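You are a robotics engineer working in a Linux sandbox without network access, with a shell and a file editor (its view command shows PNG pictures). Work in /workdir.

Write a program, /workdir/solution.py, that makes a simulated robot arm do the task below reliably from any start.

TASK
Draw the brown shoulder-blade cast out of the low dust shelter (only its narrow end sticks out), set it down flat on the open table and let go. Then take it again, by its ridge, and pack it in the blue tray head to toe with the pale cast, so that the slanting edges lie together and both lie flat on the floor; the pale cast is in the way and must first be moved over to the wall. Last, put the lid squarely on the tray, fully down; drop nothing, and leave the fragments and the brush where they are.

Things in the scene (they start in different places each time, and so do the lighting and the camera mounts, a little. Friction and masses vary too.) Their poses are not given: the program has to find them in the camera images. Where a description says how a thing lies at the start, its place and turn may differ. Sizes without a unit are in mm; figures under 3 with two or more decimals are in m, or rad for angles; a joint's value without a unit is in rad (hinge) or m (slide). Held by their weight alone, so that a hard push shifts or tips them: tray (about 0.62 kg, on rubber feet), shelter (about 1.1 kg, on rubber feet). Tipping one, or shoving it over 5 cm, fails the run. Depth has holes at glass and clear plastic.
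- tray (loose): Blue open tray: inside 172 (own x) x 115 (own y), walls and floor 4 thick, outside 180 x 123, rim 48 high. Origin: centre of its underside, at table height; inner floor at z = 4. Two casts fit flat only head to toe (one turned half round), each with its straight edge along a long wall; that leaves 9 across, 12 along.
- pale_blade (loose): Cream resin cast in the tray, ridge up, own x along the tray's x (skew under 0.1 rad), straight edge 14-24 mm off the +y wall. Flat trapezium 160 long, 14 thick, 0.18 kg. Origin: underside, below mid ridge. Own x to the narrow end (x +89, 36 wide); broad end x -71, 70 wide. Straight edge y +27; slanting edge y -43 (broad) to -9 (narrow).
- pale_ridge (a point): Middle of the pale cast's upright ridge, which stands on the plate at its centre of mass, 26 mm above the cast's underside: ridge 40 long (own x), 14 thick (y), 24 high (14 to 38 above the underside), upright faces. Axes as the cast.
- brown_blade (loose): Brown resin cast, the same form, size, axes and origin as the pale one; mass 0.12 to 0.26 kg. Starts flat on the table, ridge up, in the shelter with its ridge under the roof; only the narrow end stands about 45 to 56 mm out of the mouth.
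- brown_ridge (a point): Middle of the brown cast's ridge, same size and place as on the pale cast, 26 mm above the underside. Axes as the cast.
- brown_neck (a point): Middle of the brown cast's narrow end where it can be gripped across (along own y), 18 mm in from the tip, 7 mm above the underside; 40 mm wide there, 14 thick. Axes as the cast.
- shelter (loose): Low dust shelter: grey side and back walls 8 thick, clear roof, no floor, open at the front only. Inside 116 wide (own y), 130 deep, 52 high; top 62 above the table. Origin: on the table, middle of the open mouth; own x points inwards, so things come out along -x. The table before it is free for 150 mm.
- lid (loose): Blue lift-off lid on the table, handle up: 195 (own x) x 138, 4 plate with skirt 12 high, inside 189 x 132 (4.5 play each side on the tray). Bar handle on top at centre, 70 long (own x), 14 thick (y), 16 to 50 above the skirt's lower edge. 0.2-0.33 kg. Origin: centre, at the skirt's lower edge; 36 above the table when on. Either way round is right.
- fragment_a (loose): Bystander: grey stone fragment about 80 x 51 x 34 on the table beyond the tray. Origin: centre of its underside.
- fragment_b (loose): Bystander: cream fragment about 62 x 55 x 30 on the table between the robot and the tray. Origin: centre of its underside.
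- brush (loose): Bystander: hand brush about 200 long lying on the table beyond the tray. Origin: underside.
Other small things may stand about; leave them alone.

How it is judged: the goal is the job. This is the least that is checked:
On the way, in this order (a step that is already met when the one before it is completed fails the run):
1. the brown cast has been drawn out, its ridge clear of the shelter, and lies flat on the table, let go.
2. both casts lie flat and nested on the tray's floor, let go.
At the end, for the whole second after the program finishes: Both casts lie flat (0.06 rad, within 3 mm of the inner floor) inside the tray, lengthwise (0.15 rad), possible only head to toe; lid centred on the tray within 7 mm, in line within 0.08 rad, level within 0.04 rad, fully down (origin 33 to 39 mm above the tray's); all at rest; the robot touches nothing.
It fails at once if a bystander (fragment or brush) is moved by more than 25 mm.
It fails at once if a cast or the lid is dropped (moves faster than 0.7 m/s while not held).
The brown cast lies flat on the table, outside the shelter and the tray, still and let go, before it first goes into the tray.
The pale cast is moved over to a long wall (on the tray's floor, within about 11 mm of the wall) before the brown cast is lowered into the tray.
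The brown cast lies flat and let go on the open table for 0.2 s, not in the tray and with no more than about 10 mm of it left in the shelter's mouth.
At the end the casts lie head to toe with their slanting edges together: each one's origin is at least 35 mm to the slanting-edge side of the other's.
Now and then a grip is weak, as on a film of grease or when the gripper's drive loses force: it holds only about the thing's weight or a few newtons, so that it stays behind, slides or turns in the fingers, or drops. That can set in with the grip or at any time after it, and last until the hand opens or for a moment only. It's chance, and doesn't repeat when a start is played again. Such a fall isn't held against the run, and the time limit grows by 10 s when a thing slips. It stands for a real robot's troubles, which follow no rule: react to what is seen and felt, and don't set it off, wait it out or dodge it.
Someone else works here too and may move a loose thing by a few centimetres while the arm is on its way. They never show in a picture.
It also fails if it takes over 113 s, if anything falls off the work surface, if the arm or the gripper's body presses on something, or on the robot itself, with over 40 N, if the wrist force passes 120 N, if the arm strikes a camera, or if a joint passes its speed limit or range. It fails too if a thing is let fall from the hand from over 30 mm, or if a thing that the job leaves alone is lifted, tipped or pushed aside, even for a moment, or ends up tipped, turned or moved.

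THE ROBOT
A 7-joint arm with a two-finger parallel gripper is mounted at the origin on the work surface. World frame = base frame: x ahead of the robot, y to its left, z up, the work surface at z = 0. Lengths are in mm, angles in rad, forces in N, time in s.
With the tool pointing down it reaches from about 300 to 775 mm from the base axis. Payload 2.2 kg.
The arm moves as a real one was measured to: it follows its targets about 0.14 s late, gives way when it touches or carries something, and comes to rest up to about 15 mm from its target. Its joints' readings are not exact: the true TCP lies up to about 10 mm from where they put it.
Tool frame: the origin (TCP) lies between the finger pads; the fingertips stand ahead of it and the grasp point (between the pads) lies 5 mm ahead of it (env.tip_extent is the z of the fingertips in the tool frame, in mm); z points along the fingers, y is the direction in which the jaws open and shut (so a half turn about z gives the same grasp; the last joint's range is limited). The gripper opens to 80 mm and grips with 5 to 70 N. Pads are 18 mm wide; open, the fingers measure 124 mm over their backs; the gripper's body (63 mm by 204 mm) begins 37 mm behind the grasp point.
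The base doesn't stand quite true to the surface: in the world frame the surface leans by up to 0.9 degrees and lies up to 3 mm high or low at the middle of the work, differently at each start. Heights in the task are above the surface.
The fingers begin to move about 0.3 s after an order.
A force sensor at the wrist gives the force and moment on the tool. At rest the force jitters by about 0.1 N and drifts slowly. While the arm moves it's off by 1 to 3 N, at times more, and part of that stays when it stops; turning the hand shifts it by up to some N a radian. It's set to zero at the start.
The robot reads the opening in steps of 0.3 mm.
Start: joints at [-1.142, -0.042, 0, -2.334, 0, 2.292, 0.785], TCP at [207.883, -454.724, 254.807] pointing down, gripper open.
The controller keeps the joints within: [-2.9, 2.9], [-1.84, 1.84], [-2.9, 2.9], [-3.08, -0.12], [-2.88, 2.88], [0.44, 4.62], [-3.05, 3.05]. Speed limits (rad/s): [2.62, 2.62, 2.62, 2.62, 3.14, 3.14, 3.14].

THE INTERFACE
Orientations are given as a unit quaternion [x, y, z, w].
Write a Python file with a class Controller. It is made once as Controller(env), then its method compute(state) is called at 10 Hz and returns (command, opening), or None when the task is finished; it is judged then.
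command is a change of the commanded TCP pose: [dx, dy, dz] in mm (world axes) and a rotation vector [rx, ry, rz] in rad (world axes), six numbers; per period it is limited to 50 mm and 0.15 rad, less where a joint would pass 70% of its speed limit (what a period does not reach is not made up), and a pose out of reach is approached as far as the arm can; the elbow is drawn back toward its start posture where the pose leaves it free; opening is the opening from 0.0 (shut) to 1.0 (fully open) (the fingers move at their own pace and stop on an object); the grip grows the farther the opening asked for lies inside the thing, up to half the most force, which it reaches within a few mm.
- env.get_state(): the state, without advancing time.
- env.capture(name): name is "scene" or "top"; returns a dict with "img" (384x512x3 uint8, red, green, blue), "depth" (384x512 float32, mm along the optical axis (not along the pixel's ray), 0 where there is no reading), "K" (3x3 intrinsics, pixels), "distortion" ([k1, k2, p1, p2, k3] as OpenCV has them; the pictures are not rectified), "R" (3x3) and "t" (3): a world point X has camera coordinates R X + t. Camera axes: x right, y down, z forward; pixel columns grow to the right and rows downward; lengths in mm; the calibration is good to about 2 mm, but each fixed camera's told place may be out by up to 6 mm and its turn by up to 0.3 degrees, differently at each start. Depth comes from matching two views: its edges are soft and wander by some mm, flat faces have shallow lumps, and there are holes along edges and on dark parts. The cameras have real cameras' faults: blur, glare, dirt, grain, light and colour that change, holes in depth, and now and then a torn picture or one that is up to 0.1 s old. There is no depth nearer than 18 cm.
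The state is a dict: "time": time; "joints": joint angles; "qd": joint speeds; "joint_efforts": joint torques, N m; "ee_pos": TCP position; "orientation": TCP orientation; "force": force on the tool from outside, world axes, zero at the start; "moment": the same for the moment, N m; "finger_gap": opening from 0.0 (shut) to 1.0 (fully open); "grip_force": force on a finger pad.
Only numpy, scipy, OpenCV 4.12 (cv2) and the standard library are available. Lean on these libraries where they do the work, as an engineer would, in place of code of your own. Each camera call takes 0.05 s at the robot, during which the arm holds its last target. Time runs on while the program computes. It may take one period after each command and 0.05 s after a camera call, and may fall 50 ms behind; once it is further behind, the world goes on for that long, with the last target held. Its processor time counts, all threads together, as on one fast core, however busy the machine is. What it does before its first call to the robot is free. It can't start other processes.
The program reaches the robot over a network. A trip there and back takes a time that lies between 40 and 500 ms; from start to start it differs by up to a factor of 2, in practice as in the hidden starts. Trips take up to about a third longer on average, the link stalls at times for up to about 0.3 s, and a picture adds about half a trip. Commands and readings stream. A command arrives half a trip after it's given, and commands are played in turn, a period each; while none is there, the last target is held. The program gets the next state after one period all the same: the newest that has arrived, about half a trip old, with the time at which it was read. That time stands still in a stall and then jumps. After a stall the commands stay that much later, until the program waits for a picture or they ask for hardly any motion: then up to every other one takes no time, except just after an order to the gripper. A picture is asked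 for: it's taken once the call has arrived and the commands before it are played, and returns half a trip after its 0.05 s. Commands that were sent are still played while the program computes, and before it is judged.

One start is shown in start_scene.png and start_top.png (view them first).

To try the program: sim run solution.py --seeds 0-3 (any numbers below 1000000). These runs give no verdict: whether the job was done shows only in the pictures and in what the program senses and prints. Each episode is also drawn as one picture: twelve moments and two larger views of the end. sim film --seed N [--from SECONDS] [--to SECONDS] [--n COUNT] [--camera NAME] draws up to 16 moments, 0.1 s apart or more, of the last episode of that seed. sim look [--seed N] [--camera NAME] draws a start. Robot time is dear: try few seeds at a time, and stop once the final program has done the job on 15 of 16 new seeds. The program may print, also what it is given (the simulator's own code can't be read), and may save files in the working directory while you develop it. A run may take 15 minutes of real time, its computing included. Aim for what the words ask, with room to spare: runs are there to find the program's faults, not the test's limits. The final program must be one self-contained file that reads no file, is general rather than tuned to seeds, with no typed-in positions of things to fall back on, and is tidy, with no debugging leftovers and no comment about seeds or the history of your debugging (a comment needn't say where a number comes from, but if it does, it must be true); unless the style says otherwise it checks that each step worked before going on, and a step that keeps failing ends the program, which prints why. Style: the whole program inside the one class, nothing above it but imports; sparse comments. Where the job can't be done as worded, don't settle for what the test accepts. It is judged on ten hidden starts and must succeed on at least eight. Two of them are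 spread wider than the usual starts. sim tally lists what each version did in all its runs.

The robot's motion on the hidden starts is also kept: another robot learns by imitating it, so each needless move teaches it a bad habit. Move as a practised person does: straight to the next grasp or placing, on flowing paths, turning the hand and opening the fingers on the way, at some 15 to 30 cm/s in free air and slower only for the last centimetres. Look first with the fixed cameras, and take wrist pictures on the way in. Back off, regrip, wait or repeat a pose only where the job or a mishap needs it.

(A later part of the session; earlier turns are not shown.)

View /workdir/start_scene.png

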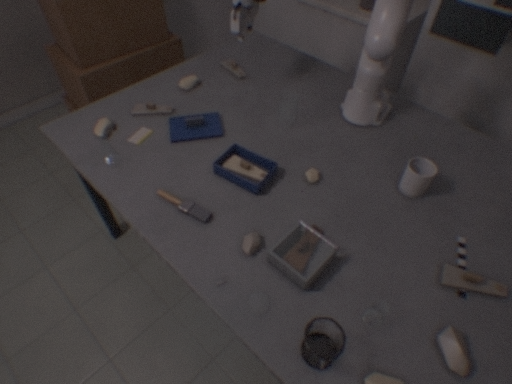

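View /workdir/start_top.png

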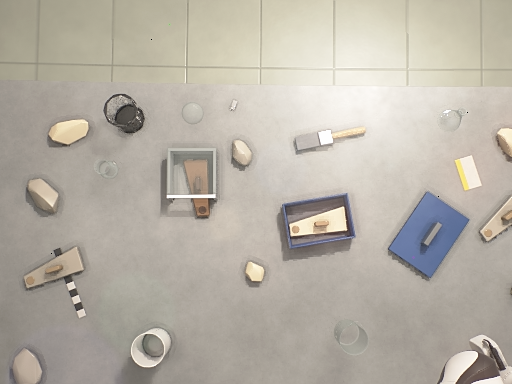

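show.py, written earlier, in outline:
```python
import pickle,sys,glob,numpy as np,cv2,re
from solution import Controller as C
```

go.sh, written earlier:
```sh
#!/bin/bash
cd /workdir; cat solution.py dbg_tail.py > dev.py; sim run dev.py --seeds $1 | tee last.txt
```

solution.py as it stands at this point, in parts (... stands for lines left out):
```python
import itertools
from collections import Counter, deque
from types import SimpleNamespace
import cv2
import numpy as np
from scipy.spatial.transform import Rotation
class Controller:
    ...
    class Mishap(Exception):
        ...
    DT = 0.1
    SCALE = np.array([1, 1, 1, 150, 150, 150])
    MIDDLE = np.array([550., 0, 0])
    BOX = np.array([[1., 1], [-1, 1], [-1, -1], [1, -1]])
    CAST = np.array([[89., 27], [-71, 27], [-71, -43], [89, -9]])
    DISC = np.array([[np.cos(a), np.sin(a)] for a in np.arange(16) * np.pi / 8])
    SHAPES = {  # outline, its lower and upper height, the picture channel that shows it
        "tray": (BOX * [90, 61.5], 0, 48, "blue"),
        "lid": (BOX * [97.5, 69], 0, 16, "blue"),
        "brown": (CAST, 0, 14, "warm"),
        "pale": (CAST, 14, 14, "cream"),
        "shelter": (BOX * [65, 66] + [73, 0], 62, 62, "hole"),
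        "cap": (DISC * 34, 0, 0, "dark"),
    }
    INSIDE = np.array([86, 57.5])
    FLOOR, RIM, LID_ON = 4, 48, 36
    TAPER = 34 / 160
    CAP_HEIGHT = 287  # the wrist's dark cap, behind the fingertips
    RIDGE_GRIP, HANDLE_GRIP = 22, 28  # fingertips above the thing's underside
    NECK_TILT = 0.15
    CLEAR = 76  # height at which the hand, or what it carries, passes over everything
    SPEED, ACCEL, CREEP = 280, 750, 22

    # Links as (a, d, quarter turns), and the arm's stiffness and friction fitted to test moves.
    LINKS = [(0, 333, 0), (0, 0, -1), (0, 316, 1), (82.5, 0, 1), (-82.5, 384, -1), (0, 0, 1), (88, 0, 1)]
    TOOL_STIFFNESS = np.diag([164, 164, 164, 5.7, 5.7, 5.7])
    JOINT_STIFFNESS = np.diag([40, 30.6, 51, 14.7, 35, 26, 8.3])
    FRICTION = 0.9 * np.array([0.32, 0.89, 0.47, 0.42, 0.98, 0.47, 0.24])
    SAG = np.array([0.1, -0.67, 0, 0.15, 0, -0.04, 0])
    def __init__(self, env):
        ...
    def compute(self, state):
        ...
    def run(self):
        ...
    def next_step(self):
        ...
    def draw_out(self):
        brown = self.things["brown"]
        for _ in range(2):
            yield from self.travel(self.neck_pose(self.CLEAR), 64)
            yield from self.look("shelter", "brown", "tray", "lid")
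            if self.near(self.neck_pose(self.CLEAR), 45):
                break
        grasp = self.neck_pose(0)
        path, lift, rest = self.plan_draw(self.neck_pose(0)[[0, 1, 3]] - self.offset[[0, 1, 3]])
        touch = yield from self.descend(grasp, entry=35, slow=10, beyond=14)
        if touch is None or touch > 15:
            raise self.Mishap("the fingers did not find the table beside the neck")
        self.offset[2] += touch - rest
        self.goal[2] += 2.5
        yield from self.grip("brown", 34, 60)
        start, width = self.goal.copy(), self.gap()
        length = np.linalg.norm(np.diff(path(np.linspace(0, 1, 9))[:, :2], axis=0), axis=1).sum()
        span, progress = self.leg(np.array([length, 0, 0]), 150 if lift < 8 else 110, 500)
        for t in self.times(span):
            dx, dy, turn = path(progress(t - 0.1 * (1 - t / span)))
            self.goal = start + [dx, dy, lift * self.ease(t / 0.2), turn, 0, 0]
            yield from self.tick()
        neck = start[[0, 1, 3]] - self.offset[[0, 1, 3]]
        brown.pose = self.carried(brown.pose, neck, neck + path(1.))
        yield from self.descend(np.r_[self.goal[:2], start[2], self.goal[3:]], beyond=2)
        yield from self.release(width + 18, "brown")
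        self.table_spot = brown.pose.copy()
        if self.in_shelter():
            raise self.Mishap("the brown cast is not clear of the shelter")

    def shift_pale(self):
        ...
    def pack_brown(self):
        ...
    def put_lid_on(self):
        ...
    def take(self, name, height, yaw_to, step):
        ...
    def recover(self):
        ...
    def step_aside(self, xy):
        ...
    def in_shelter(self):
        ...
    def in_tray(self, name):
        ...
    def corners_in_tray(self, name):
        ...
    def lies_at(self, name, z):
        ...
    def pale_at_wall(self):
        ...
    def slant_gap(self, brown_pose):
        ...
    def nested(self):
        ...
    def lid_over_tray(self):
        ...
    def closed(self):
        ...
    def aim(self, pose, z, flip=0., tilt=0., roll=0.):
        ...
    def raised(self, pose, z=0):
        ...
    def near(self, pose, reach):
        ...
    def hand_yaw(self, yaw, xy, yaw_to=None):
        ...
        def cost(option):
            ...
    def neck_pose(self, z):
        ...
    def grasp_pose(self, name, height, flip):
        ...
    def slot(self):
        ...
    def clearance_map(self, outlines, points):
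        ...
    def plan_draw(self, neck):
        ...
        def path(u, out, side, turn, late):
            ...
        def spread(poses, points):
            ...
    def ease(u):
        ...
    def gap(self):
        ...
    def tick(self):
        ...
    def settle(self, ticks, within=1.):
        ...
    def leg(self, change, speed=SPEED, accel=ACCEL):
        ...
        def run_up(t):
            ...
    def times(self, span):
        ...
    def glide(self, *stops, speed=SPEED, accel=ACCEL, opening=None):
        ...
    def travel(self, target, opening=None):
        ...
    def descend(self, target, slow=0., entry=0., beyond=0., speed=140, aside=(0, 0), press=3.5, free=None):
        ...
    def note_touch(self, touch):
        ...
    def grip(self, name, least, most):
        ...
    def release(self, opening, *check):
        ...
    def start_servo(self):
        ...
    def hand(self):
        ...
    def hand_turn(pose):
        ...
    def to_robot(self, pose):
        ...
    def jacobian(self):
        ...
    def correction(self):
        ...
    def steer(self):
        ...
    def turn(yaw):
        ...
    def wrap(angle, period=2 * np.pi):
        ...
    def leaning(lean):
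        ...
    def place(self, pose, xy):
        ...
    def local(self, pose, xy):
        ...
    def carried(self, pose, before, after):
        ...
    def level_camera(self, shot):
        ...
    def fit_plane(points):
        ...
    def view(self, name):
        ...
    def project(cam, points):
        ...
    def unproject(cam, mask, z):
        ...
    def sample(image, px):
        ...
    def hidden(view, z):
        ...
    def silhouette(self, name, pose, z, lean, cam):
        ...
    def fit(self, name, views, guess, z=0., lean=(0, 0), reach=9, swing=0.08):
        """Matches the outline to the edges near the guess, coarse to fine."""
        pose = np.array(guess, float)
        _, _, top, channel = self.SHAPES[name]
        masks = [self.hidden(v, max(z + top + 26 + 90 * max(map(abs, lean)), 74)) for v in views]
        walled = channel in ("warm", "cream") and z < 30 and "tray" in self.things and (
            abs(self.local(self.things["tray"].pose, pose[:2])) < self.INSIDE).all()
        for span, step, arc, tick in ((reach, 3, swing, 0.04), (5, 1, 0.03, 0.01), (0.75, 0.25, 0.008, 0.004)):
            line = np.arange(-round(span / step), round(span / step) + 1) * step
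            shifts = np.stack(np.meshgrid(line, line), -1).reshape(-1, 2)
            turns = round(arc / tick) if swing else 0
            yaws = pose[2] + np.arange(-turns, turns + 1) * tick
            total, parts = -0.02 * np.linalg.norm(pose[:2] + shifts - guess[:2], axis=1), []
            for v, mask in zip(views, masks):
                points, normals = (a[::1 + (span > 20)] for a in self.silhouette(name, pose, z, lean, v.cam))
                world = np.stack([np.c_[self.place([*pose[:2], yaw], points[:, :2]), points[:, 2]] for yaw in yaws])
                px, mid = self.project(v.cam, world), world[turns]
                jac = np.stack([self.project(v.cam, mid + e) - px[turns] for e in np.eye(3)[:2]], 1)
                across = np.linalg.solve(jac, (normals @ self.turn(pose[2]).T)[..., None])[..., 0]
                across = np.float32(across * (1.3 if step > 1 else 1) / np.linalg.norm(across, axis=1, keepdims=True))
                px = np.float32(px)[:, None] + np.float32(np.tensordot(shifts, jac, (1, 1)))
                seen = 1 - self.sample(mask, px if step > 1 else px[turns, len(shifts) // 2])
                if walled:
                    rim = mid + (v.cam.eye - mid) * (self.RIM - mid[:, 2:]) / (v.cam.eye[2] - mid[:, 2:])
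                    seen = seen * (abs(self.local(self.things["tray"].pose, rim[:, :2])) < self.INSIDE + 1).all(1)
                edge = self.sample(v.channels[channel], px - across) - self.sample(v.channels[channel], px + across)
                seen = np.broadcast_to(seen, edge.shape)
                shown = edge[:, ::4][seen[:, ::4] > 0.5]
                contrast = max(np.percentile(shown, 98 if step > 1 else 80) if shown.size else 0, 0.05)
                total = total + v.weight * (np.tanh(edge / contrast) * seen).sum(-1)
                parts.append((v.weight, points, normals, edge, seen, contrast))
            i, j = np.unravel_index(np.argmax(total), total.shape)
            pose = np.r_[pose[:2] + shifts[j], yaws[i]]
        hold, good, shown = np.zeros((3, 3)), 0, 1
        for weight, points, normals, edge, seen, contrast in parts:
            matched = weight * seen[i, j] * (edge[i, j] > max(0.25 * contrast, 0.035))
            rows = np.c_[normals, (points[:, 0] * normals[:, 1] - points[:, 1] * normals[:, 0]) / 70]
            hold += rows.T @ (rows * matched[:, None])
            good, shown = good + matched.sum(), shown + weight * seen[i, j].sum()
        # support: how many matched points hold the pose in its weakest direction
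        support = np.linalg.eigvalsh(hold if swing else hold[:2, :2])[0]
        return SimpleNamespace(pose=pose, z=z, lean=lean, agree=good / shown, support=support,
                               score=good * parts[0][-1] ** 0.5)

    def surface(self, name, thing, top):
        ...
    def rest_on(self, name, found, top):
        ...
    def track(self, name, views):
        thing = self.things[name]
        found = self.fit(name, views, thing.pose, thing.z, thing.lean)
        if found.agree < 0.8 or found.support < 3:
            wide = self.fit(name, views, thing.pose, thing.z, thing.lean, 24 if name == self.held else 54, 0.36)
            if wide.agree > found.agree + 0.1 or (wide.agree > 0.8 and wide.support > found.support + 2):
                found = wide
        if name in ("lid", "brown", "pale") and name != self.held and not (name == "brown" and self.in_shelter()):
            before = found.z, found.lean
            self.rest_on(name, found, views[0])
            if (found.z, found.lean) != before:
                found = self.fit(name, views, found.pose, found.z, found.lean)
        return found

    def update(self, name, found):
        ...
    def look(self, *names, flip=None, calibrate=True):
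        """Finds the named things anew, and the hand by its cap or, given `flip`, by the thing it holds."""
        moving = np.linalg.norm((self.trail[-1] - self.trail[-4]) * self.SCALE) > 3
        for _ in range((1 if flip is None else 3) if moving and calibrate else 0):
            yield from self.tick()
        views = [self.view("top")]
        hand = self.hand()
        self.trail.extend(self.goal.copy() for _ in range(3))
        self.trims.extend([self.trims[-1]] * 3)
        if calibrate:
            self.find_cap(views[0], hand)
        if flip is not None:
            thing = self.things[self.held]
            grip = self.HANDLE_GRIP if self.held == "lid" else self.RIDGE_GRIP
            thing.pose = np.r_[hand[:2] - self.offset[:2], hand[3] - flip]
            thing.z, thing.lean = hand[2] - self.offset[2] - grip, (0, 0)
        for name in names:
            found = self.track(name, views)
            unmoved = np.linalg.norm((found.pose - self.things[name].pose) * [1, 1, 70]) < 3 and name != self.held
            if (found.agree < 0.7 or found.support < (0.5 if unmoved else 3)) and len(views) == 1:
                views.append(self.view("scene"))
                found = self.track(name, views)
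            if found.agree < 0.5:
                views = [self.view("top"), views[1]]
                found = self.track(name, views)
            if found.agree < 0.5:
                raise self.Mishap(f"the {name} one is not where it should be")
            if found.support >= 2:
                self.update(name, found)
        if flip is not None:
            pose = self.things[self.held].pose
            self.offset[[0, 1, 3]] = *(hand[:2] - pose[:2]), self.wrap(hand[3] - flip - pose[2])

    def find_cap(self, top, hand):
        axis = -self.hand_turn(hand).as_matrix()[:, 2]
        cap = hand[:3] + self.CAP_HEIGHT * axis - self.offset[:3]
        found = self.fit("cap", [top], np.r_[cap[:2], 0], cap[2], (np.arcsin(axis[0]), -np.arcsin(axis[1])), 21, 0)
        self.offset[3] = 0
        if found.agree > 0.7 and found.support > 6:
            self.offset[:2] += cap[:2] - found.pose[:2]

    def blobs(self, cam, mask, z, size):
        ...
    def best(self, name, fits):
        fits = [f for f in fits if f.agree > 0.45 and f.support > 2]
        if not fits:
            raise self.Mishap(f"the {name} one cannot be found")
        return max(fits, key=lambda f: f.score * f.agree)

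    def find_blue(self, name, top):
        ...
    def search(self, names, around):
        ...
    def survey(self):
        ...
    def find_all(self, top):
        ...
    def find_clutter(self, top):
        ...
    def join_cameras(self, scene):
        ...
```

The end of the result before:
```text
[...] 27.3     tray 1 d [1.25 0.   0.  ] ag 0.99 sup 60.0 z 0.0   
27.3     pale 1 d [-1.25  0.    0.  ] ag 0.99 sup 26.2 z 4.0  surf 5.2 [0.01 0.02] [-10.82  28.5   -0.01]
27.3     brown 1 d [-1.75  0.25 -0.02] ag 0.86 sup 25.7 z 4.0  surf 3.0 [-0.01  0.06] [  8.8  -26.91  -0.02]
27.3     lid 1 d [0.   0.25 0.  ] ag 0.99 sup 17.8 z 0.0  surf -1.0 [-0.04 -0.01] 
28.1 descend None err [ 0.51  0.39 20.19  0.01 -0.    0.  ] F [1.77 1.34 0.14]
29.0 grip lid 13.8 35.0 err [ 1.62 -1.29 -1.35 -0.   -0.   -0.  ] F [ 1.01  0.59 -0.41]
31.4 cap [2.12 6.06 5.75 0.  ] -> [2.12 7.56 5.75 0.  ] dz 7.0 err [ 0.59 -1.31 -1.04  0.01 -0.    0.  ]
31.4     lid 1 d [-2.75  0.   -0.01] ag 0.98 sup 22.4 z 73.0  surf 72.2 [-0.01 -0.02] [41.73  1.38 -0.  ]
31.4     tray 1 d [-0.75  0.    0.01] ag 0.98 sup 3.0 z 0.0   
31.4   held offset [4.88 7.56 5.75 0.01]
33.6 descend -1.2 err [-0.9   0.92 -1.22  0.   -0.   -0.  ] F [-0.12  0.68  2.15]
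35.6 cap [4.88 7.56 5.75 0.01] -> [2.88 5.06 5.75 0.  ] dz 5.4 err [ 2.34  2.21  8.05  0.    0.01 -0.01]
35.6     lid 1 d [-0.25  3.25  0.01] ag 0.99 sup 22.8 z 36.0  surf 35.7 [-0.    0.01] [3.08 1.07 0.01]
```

```bash
cd /workdir; python3 - <<'E'
s=open('solution.py').read()
def R(a,b,n=1):
    global s
    assert s.count(a)>=1,a
    s=s.replace(a,b)
R("    CAP_HEIGHT = 287  # the wrist's dark cap, behind the fingertips","    CAP_HEIGHT, CAP_OUT = 287, 3.5  # the wrist's dark cap: behind the fingertips, and outward of their axis")
R('''        cap = hand[:3] + self.CAP_HEIGHT * axis - self.offset[:3]
''','''        cap = hand[:3] + self.CAP_HEIGHT * axis - self.offset[:3]
        cap[:2] += self.CAP_OUT * hand[:2] / np.hypot(*hand[:2])
''')
R('''            total, parts = -0.02 * np.linalg.norm(pose[:2] + shifts - guess[:2], axis=1), []
''','''            total = -0.5 * np.log1p(((pose[:2] + shifts - guess[:2]) ** 2).sum(1) / 9)
            total, parts = total - 0.7 * np.log1p(((yaws[:, None] - guess[2]) / 0.015) ** 2), []
''')
R('''        # support: how many matched points hold the pose in its weakest direction
        support = np.linalg.eigvalsh(hold if swing else hold[:2, :2])[0]
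        return SimpleNamespace(pose=pose, z=z, lean=lean, agree=good / shown, support=support,
                               score=good * parts[0][-1] ** 0.5)
''','''        # Support counts the matched points that hold the pose in its weakest direction.
        hold[2, 2] += 8 * (abs(pose[2] - guess[2]) < 0.025)
        return SimpleNamespace(pose=pose, z=z, lean=lean, agree=good / shown, support=np.linalg.eigvalsh(hold)[0],
                               matched=good, contrast=parts[0][-1])
''')
R("f.score * f.agree)","f.matched * f.agree * f.contrast ** 0.5)")
R("if found.agree < 0.8 or found.support < 3:\n            wide","if found.agree < 0.8 or found.support < 1.5:\n            wide")
R("if wide.agree > found.agree + 0.1 or (wide.agree > 0.8 and wide.support > found.support + 2):","if wide.matched * wide.agree > 1.2 * found.matched * found.agree:")
R("found.support < (0.5 if unmoved else 3))","found.support < (1 if unmoved else 2.5))")
R("if found.support >= 2:","if found.support >= 1:")
R("entry=35, slow=10, beyond=14","slow=15, entry=35, beyond=14")
R("        self.offset[3] = 0\n","")
R('''            self.offset[[0, 1, 3]] = *(hand[:2] - pose[:2]), self.wrap(hand[3] - flip - pose[2])''','''            self.offset[:2] = hand[:2] - pose[:2]
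            self.offset[3] = np.clip(self.wrap(hand[3] - flip - pose[2]), -0.025, 0.025)''')
R("hand[3] - flip]\n","hand[3] - flip - self.offset[3]]\n")
open('solution.py','w').write(s)
E
cat > summ.py <<'E'
from show import *
t=open('last.txt').read()
for k in re.findall(r'seed (\d+): ',t):
    log,shots,msgs,cams=load('s'+k); print('==',k,'top',sum(s[0]=='top' for s in shots),'scene',sum(s[0]=='scene' for s in shots),'lag',)
    for i,m in enumerate(msgs):
        w=re.search(r'd \[(.*?)\] ag (\S+) sup (\S+)',m)
        odd=w and (np.linalg.norm(np.array(w[1].split(),float)*[1,1,70])>4.5 or float(w[2])<.75 or float(w[3])<1.5 or 'LEAN' in m)
        if odd or 'plan' in m or ('descend' in m and 'None' not in m): print(m)
    for n in('pale','brown','lid'): print('  last',[m for m in msgs if ' %s '%n in m and 'ag' in m][-1])
E
./go.sh 15,19,16,29; python3 summ.py
```

```text
seed 15: ran (36.58 s, 0.25 s of it while the program computed)
  peaks (forces smoothed over 0.04 s; joint_speed as a share of its limit): {'wrist_N': 14.99, 'joint_speed': 0.56}
  printed:
    Done: the casts are nested and the lid is on.
    /workdir/data/r1799215153821686320.pkl
seed 19: ran (40.23 s, 0.3 s of it while the program computed)
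  peaks (forces smoothed over 0.04 s; joint_speed as a share of its limit): {'wrist_N': 14.5, 'joint_speed': 0.52}
  printed:
    Done: the casts are nested and the lid is on.
    /workdir/data/r1799215153831649297.pkl
seed 16: ran (42.67 s, 0.34 s of it while the program computed)
  peaks (forces smoothed over 0.04 s; joint_speed as a share of its limit): {'wrist_N': 11.4, 'joint_speed': 0.26}; upsets: ['lid was moved 20 mm at 31.1 s']
  printed:
    20.1 s, pack_brown: the brown one slipped from the fingers
    Done: the casts are nested and the lid is on.
    /workdir/data/r1799215153854744713.pkl
seed 29: ran (34.08 s, 0.21 s of it while the program computed)
  peaks (forces smoothed over 0.04 s; joint_speed as a share of its limit): {'wrist_N': 15.9, 'joint_speed': 0.39}
  printed:
    Done: the casts are nested and the lid is on.
    /workdir/data/r1799215153822988791.pkl
seed 15 drawn, picture: /workdir/pics/film_42_15.png
seed 16 drawn, picture: /workdir/pics/film_42_16.png
seed 19 drawn, picture: /workdir/pics/film_42_19.png
seed 29 drawn, picture: /workdir/pics/film_42_29.png
4 run
== 15 top 12 scene 1 lag
4.5 plan [-119.39    7.94    0.  ] (10, 1.3)
6.4 descend 1.4 err [-0.33  0.65  1.44 -0.   -0.    0.  ] F [-5.5  -2.05  8.68]
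24.8 descend -0.4 err [ 1.55  0.03 -0.37  0.    0.   -0.  ] F [-1.41 -0.42  2.71]
33.5 descend -1.8 err [-0.78 -0.64 -1.76 -0.    0.    0.  ] F [-4.48 -0.06  8.97]
  last 27.5     pale 1 d [0.  0.5 0. ] ag 0.98 sup 26.3 z 4.0  surf 4.4 [0.01 0.04] [-10.85  27.73  -0.  ]
  last 27.5     brown 1 d [-1.25  0.75  0.01] ag 0.99 sup 26.3 z 4.0  surf 3.9 [0.   0.11] [  9.52 -27.33   0.  ]
  last 35.2     lid 1 d [ 1.5 -1.5 -0. ] ag 0.99 sup 23.7 z 36.0  surf 37.2 [ 0.01 -0.02] [-1.04 -1.85 -0.  ]
== 19 top 12 scene 1 lag
4.4 plan [-127.45   38.02   -0.5 ] (10, 5)
6.3 descend 5.4 err [ 1.36  0.78  5.39 -0.    0.   -0.  ] F [-1.21  0.23  4.  ]
26.5 descend -1.0 err [ 1.42  0.09 -0.97  0.    0.   -0.  ] F [-0.77 -0.78  0.83]
36.9 descend -2.5 err [-0.25  0.36 -2.48 -0.    0.    0.  ] F [-1.69 -0.26  1.81]
  last 30.0     pale 1 d [0. 0. 0.] ag 0.99 sup 26.3 z 4.0  surf 4.2 [-0.05  0.05] [-11.66  27.76   0.01]
  last 30.0     brown 1 d [ 0.5  -0.25  0.  ] ag 0.99 sup 26.3 z 4.0  surf 5.0 [-0.02 -0.08] [  8.69 -27.99   0.  ]
  last 38.8     lid 1 d [ 2.25 -1.25  0.  ] ag 0.99 sup 30.4 z 36.0  surf 36.2 [-0.   -0.03] [-0.63 -2.5   0.  ]
== 16 top 14 scene 1 lag
3.2 plan [-108.25  -75.77    0.3 ] (5, 1.3)
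5.0 descend 5.6 err [ 0.47 -0.57  5.58  0.    0.   -0.  ] F [-6.52  4.85 13.58]
7.9     brown 1 d [-4.5   2.    0.01] ag 0.99 sup 16.1 z 0.0  surf 1.3 [0. 0.] 
27.6     tray 1 d [ 2.5  -1.25  0.  ] ag 0.74 sup 5.4 z 0.0   
29.3 descend 2.6 err [-2.2  -1.51  2.6   0.    0.    0.01] F [-4.61  1.05  2.98]
32.5     lid 1 d [14.75 -6.25  0.04] ag 0.99 sup 7.0 z 0.0  surf -0.7 [0. 0.] 
39.3 descend -1.1 err [ 0.98  0.25 -1.11  0.01 -0.   -0.  ] F [-1.14  1.3   2.4 ]
  last 32.5     pale 1 d [-1.    0.25  0.  ] ag 0.98 sup 26.2 z 4.0  surf 2.1 [-0.03 -0.07] [-10.91  29.1    0.  ]
  last 32.5     brown 1 d [ 1.25 -0.75  0.  ] ag 0.94 sup 25.2 z 4.0  surf 3.2 [-0.02  0.12] [  6.58 -29.14   0.01]
  last 41.3     lid 1 d [ 0.75  2.25 -0.  ] ag 0.99 sup 15.9 z 36.0  surf 36.8 [-0.    0.03] [ 2.31 -0.53 -0.  ]
== 29 top 12 scene 1 lag
2.7 plan [-99.99 -55.25   0.7 ] (5, 1.3)
4.4 descend 4.1 err [ 0.39 -0.07  4.07 -0.    0.    0.  ] F [-5.56  3.66  9.1 ]
21.8 descend 2.1 err [-1.21 -0.08  2.08 -0.    0.    0.01] F [-8.13 -0.26  5.45]
30.8 descend -1.0 err [-0.22 -0.25 -1.02  0.   -0.   -0.01] F [-3.12 -1.16  1.73]
  last 24.7     pale 1 d [-1.    0.25  0.  ] ag 0.97 sup 26.3 z 4.0  surf 3.9 [-0.   -0.01] [-9.78 28.54  0.  ]
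  last 24.7     brown 1 d [-0.25 -2.    0.  ] ag 0.90 sup 25.2 z 4.0  surf 3.0 [0.02 0.02] [  6.28 -28.82   0.  ]
  last 32.7     lid 1 d [0.75 0.25 0.01] ag 0.98 sup 11.9 z 36.0  surf 38.4 [0.01 0.03] [ 0.35 -0.71  0.01]
```

```bash
cd /workdir; python3 show.py s16 l 18.3 21; python3 show.py s19 l 5.6 9.2; echo; python3 show.py s29 l 19.8 22.8;  python3 show.py s29 m | sed -n '/^19/,/^25/p'; sim film --seed 19 --from 5 --to 11 --n 8 --camera scene
```

```text
18.3 [ 387.4 -311.3   26.7] [-0.3  3.6 28.4  0.9  0.1 -0.3] trim [-0.7 -1.   0.4] F [1.4 0.8 1.2] 44 44.1 0
18.4 [ 387.4 -311.3   26.7] [-1.7  4.  17.1  0.8 -0.2 -0.1] trim [-0.  -1.6  0.4] F [0.5 0.9 0.5] 0 44.1 0
18.5 [ 387.4 -311.3   26.7] [-2.6  3.2  8.3  0.7 -0.5  0. ] trim [ 0.7 -1.7  0.4] F [0.2 0.8 0.2] 0 44.1 0
18.6 [ 387.4 -311.3   26.7] [-2.7  2.2  2.6  0.7 -0.8  0.1] trim [ 1.2 -1.7  0.4] F [1.3 0.7 0.8] 0 44.1 0
18.7 [ 387.4 -311.3   26.7] [-1.9  1.4  0.1  0.7 -1.   0.1] trim [ 1.2 -1.6  0.4] F [ 0.1  0.5 -0.5] 0 44.1 0
18.8 [ 387.4 -311.3   26.7] [-0.7  0.4 -0.1  0.6 -1.  -0. ] trim [ 0.8 -1.3  0.4] F [0.1 0.3 0. ] 0 44.1 0
18.9 [ 387.4 -311.3   26.7] [ 0.7 -0.1  0.5  0.6 -0.7 -0.2] trim [ 0.1 -1.3  0.4] F [0.1 0.8 0.4] 0 44.1 0
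19.0 [ 387.4 -311.3   26.7] [ 1.8  0.1  0.6  0.4 -0.2 -0.1] trim [-0.5 -1.3  0.3] F [ 0.5  1.  -0.1] 0 40.0 0
19.1 [ 387.4 -311.3   26.7] [1.8 0.2 0.3 0.1 0.3 0.1] trim [-0.6 -1.4  0.3] F [0.2 1.  0.3] 0 30.8 0
19.2 [ 387.4 -311.3   26.7] [ 1.3 -0.3  0.1 -0.3  0.6  0.2] trim [-0.5 -1.4  0.3] F [ 0.4  0.3 -0.1] 0 21.1 0
19.3 [ 387.4 -311.3   27.8] [ 1.1 -0.8 -0.9 -0.4  0.7  0.2] trim [-0.4 -1.3  0.3] F [0.4 1.2 0.1] 0 13.8 35
19.4 [ 387.4 -311.3   34.1] [ 1.1 -0.8 -7.2 -0.4  0.7  0.2] trim [-0.4 -1.1  0.3] F [0.4 1.4 0.1] 0 13.8 35
19.5 [ 387.4 -311.3   47.5] [  1.1  -0.8 -20.6  -0.4   0.7   0.2] trim [-0.5 -1.   0.3] F [0.3 1.  0.7] 0 13.8 15
19.6 [ 387.4 -311.3   66.7] [  1.2  -0.8 -39.8  -0.4   0.6   0.1] trim [-0.8 -0.9  0.3] F [0.2 0.6 0.2] 0 13.8 13
19.7 [ 387.9 -310.7   86.7] [  0.7  -1.4 -59.7  -0.6   0.4   0. ] trim [-1.1 -0.9  0.3] F [ 0.2  0.5 -1.3] 0 13.8 12
19.8 [ 391.3 -306.8  102.1] [ -2.4  -5.2 -73.6  -1.6   0.1   0.1] trim [-1.3 -0.9  0.3] F [ 0.5  1.2 -2.1] 0 13.8 12
19.9 [ 399.1 -297.8  110.1] [ -9.3 -13.9 -75.9  -4.2  -0.1   0.4] trim [-1.3 -0.9  0.3] F [ 0.1  0.9 -2.5] 0 13.8 12
20.0 [ 411.7 -283.3  111.8] [-20.  -28.7 -65.1  -8.2  -0.1   0.7] trim [-1.3 -0.9  0.3] F [ 1.5  1.1 -2.1] 0 8.4 0
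20.1 [ 394.3 -313.1   66.4] [0. 0. 0. 0. 0. 0.] trim [-1.3 -0.9  0.3] F [ 0.3  0.3 -0. ] 20 1.1 0
20.2 [ 394.3 -313.1   66.4] [ 2.5  0.1 22.   0.7  0.2 -0.2] trim [-1.3 -0.9  0.3] F [ 0.9 -0.4 -0.8] 20 0.5 0
20.3 [ 394.3 -313.1   66.4] [ 6.3  4.7 40.2  2.3  0.7 -0.5] trim [-1.3 -0.9  0.3] F [ 0.8 -0.5  1.9] 20 0.5 0
20.4 [ 394.3 -313.1   66.4] [14.  15.2 50.1  4.7  1.2 -0.9] trim [-1.3 -0.9  0.3] F [2.3 2.1 3.1] 20 0.5 0
20.5 [ 394.3 -313.1   66.4] [15.4 18.6 44.7  3.9  1.4 -1.1] trim [-1.3 -0.9  0.3] F [2.3 2.1 2.9] 20 0.5 0
20.6 [ 394.3 -313.1   66.4] [ 8.9 12.1 27.   2.2  0.9 -1. ] trim [-1.3 -0.9  0.3] F [0.3 0.8 0.6] 20 0.5 0
20.7 [ 394.3 -313.1   66.4] [ 0.6  5.5  8.2  0.4  0.1 -0.3] trim [-1.3 -0.9  0.3] F [ 0.6  1.1 -1.4] 20 4.6 0
20.8 [ 394.3 -313.1   68. ] [-3.1  2.2 -4.4 -0.4 -0.5  0.2] trim [-0.4 -1.6  1.2] F [-0.5 -0.1 -1.1] 20 13.5 0
20.9 [ 394.3 -313.1   76. ] [ -2.5   1.2 -15.2  -0.4  -0.7   0.3] trim [ 0.1 -1.7  2.7] F [ 0.5  0.3 -0.6] 20 19.2 0
5.7 [562.3 219.3   2.4] [ 1.4 -0.5  8.3 -1.2 -0.6  0.7] trim [1.9 3.1 0. ] F [-0.2 -0.  -0.4] 64 64.1 0
5.8 [562.3 219.3   0.2] [ 1.6 -0.1  9.2 -0.9 -0.3  0.5] trim [1.8 3.1 0. ] F [-0.4  0.  -0.3] 64 64.1 0
5.9 [562.3 219.3  -2. ] [ 1.3  0.4  9.8 -0.6 -0.2  0.3] trim [1.8 2.9 0. ] F [-0.6  0.6  0. ] 64 64.1 0
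6.0 [562.3 219.3  -4.2] [ 0.8  0.8 10.1 -0.3 -0.1  0.2] trim [1.8 2.7 0. ] F [-0.6  0.3 -0.2] 64 64.1 0
6.1 [562.3 219.3  -6.4] [ 0.9  0.8 11.1 -0.2 -0.   0.1] trim [1.7 2.6 0. ] F [-1.   0.3  2. ] 64 64.1 0
6.2 [562.3 219.3  -8.6] [ 1.2  0.8 13.2 -0.2  0.1  0. ] trim [1.5 2.6 0. ] F [-0.8  0.3  2.6] 64 64.1 0
6.3 [562.3 219.3   6.8] [ 1.4  0.8 -2.5 -0.1  0.2 -0.1] trim [1.2 2.6 0. ] F [-1.2  0.2  4. ] 0 64.1 0
6.4 [562.3 219.3   6.8] [ 2.2  0.8 -3.2  0.1  0.4 -0. ] trim [0.7 2.5 0.1] F [ 1.3 -0.2  2.7] 0 64.1 0
6.5 [562.3 219.3   6.8] [ 2.9  0.9 -4.2  0.5  0.6  0. ] trim [0.7 2.5 0.1] F [-7.8 -3.3 12.7] 0 64.1 6
6.6 [562.3 219.3   6.8] [ 3.   1.  -3.7  0.5  0.5  0.2] trim [0.7 2.5 0.1] F [-2.   0.1  1.4] 0 64.1 1
6.7 [562.3 219.3   6.8] [ 3.5  1.3 -2.2  0.2  0.5  0.4] trim [0.7 2.5 0.1] F [ 0.4  0.2 -0.4] 0 64.1 0
6.8 [562.3 219.3   6.8] [ 3.9  1.7 -0.7  0.1  0.6  0.5] trim [0.7 2.5 0.1] F [0.2 0.4 0. ] 0 63.3 0
6.9 [562.3 219.3   6.8] [ 3.6  2.  -0.2  0.   0.6  0.4] trim [0.7 2.5 0.1] F [-0.4  0.7 -0.2] 0 55.7 0
7.0 [562.3 219.3   6.8] [ 3.   2.1 -0.2  0.   0.5  0.4] trim [0.7 2.5 0.1] F [ 0.3  0.3 -0.4] 0 46.0 0
7.1 [562.3 219.3  11.8] [ 2.8  2.1 -5.3  0.   0.5  0.4] trim [-0.2  1.9  0.1] F [ 0.1  0.4 -0.4] 0 41.4 35
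7.2 [561.2 219.3  16.8] [  3.9   2.1 -10.3   0.    0.4   0.4] trim [-0.7  1.5  0.1] F [ 0.1  0.4 -0.5] 0 41.4 35
7.3 [555.6 219.2  16.8] [  9.4   2.2 -10.3   0.1   0.4   0.4] trim [-1.1  1.2  0.1] F [ 0.2  0.4 -0.5] 0 41.4 35
7.4 [545.8 219.3  16.8] [ 19.2   2.  -10.2   0.4   0.3   0.3] trim [-1.1  1.2  0.1] F [ 0.1  0.5 -1.7] 0 41.4 35
7.5 [534.9 219.7  16.8] [29.7  1.2 -9.   1.2  0.1  0.2] trim [-1.1  1.2  0.1] F [ 0.1  0.  -2. ] 0 41.4 35
7.6 [523.9 220.7  16.8] [39.3  0.  -6.4  2.2  0.1  0.2] trim [-1.1  1.2  0.1] F [ 0.7  0.3 -2.1] 0 41.4 35
7.7 [513.  222.3  16.8] [45.3 -2.  -5.   4.  -0.1  0.2] trim [-1.1  1.2  1.1] F [ 0.1  0.  -2.8] 0 41.4 35
7.8 [502.  224.5  16.8] [48.  -4.3 -5.   6.9 -0.3  0.2] trim [-1.1  1.2  2.4] F [-0.6 -0.4 -2.7] 0 41.4 35
7.9 [491.1 227.6  16.8] [48.4 -6.7 -5.7 10.4 -0.4  0.1] trim [-1.1  1.2  3.5] F [ 0.2 -0.1 -1.9] 0 41.4 35
8.0 [480.1 231.4  16.8] [47.9 -9.2 -6.2 14.2 -0.5  0.1] trim [-1.1  1.2  4.4] F [-0.1  0.1 -2.5] 0 41.4 35
8.1 [469.1 236.2  16.8] [ 47.4 -12.3  -5.9  18.3  -0.5  -0. ] trim [-1.1  1.2  4.8] F [-0.1 -0.1 -1.5] 0 41.4 35
8.2 [458.1 241.9  16.8] [ 47.2 -15.8  -4.8  22.7  -0.6  -0.1] trim [-1.1  1.2  5.1] F [ 0.   0.1 -1.2] 0 41.4 35
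8.3 [447.1 248.6  16.8] [ 46.8 -19.7  -3.4  27.4  -0.6  -0.3] trim [-1.1  1.2  5.2] F [ 0.   0.2 -1.7] 0 41.4 35
8.4 [438.7 254.4  16.8] [ 43.8 -22.1  -2.1  29.9  -0.7  -0.5] trim [-1.1  1.2  5.2] F [ 0.1  0.4 -2.3] 0 41.4 35
8.5 [435.1 257.1  16.8] [ 35.8 -20.3  -1.2  27.2  -0.7  -0.7] trim [-1.1  1.2  5.3] F [ 0.8  0.3 -2.4] 0 41.4 35
8.6 [434.8 257.3  16.8] [ 24.6 -14.9  -0.6  20.3  -0.5  -0.8] trim [-1.1  1.2  5.3] F [ 0.5 -0.5 -1.5] 0 41.4 35
8.7 [434.8 257.3  11.5] [13.8 -8.1  5.2 12.7 -0.2 -0.5] trim [-1.1  1.2  5.3] F [-0.2  0.  -1.9] 0 41.4 35
8.8 [434.8 257.3   7.7] [ 4.3 -1.5  9.2  6.5 -0.  -0.6] trim [-1.1  1.2  5.3] F [-0.1  0.1 -2.7] 0 41.4 35
8.9 [434.8 257.3   5.5] [-1.7  3.1 11.9  3.  -0.1 -0.9] trim [-1.1  1.2  5.3] F [-0.6  1.  -2.2] 0 41.4 35
9.0 [434.8 257.3   4.8] [-3.1  4.8 12.8  1.5 -0.1 -0.7] trim [-0.1 -0.4  5.3] F [-0.7  1.3 -2.3] 0 41.4 35
9.1 [434.8 257.3   4.8] [-3.1  3.4 11.5  0.8 -0.2 -0.8] trim [-0.1 -0.4  5.3] F [-0.2 -0.1 -2.6] 59 41.4 35
9.2 [434.8 257.3   4.8] [-2.3 -2.6  3.3 -0.1 -0.1 -0.9] trim [-0.1 -0.4  5.3] F [-0.8  0.4 -2.3] 59 41.4 35

19.9 [653.5 -67.6 101.2] [-10.2   1.   -0.5  -1.3   0.7   0.3] trim [-0.2 -0.2  0.1] F [-1.2  0.1 -1.6] 0 13.8 35
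20.0 [653.5 -67.6 101.2] [-4.6  3.4 -2.3 -0.7  0.8  0.3] trim [-0.2 -0.2  0.8] F [-1.9 -0.5 -1.3] 0 13.8 35
20.1 [654.  -67.5  95.9] [-1.   0.7  2.1 -0.4  0.7  0.1] trim [-0.1 -0.3  0.8] F [-1.9 -1.  -1.3] 0 13.8 35
20.4 [655.1 -67.3  88.9] [-1.9  0.4  9.4 -0.4  0.7  0.1] trim [-0.1 -0.4  0.8] F [-2.  -0.8 -0.6] 0 13.8 35
20.5 [655.2 -67.3  81.9] [-2.   0.3 16.4 -0.4  0.7  0.1] trim [-0.1 -0.4  0.8] F [-2.  -0.7 -0.7] 0 13.8 35
20.6 [655.2 -67.3  74.9] [-2.2 -0.3 23.  -0.4  0.5  0.1] trim [ 0.1 -0.4  0.8] F [-1.9 -0.4 -1. ] 0 13.8 35
20.7 [655.2 -67.3  67.9] [-2.5 -1.1 26.6 -0.3 -0.1  0.2] trim [ 0.4 -0.1  0.8] F [-1.8 -1.9 -0.5] 0 13.8 35
20.8 [656.1 -67.4  60.9] [-3.7 -0.7 27.3 -0.1 -0.6  0.2] trim [1.1 0.  0.8] F [-1.9 -0.5 -1.3] 0 13.8 35
20.9 [658.1 -67.7  53.9] [-6.2  0.7 26.4  0.1 -0.6  0.3] trim [ 1.7 -0.1  0.8] F [-1.9 -0.5 -0.9] 0 13.8 35
21.0 [659.2 -67.9  46.9] [-7.5  1.3 25.2  0.1 -0.4  0.4] trim [ 2.2 -0.4  0.8] F [-2.2 -0.4 -0.6] 0 13.8 35
21.1 [659.2 -67.9  41.2] [-7.   1.5 23.5  0.1 -0.2  0.4] trim [ 2.5 -0.6  0.8] F [-2.5 -0.7 -1.2] 0 13.8 35
21.2 [659.2 -67.9  38. ] [-5.7  0.9 19.8  0.3 -0.1  0.4] trim [ 2.8 -0.6  0.8] F [-2.3 -0.2 -1.6] 0 13.8 35
21.3 [659.2 -67.9  35.8] [-3.9 -0.5 15.4  0.4 -0.2  0.4] trim [ 3.2 -0.3  0.8] F [-2.3 -0.7 -1.2] 0 13.8 35
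21.4 [659.2 -67.9  33.6] [-2.3 -1.  11.1  0.6 -0.4  0.2] trim [3.4 0.  0.8] F [-1.5 -0.7 -1.3] 0 13.8 35
21.5 [659.2 -67.9  31.4] [-1.8 -1.1  7.8  0.7 -0.7  0.3] trim [3.5 0.2 0.8] F [-3.5 -0.7 -1.4] 0 13.8 35
21.6 [659.2 -67.9  29.2] [-1.6 -0.5  5.3  0.3 -0.4  0.5] trim [3.6 0.2 0.8] F [-2.6 -0.8 -1.5] 0 13.8 35
21.7 [659.2 -67.9  27. ] [-1.3 -0.2  5.1 -0.   0.   0.6] trim [3.7 0.1 0.8] F [-3.  -1.2 -1.3] 0 13.8 35
21.8 [659.2 -67.9  31.2] [-1.2 -0.1  0.  -0.1  0.3  0.7] trim [3.7 0.1 0.8] F [-8.1 -0.3  5.5] 20 13.8 35
21.9 [659.2 -67.9  31.2] [-1.2 -0.1  0.1 -0.1  0.5  0.7] trim [3.7 0.1 0.8] F [-7.8 -0.3  5. ] 20 13.8 35
22.3 [659.2 -67.9  32.5] [-1.2 -0.1 -1.1 -0.1  0.4  0.7] trim [4.  0.1 0.8] F [-1.7 -0.6 -0.5] 20 14.3 0
22.4 [659.2 -67.9  39.5] [-1.3 -0.1 -7.9 -0.1  0.4  0.8] trim [4.2 0.1 0.8] F [-6.3 -0.1  1. ] 20 19.2 2
22.5 [659.2 -67.9  53.4] [ -1.7  -0.1 -21.8  -0.1   0.4   1. ] trim [4.5 0.1 0.8] F [-6.9 -0.2  1. ] 20 19.7 2
22.6 [659.1 -67.6  70.2] [ -1.7  -0.3 -38.6  -0.2   0.4   1. ] trim [4.7 0.1 0.8] F [-7.  -0.3  0.4] 20 20.0 2
22.7 [658.7 -64.1  83.2] [ -1.   -3.7 -50.8  -0.    0.3   0.9] trim [4.8 0.1 0.8] F [-5.1 -0.6 -2.4] 44 20.0 1
picture: /workdir/pics/part_0_19.png
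```

View /workdir/pics/part_0_19.png

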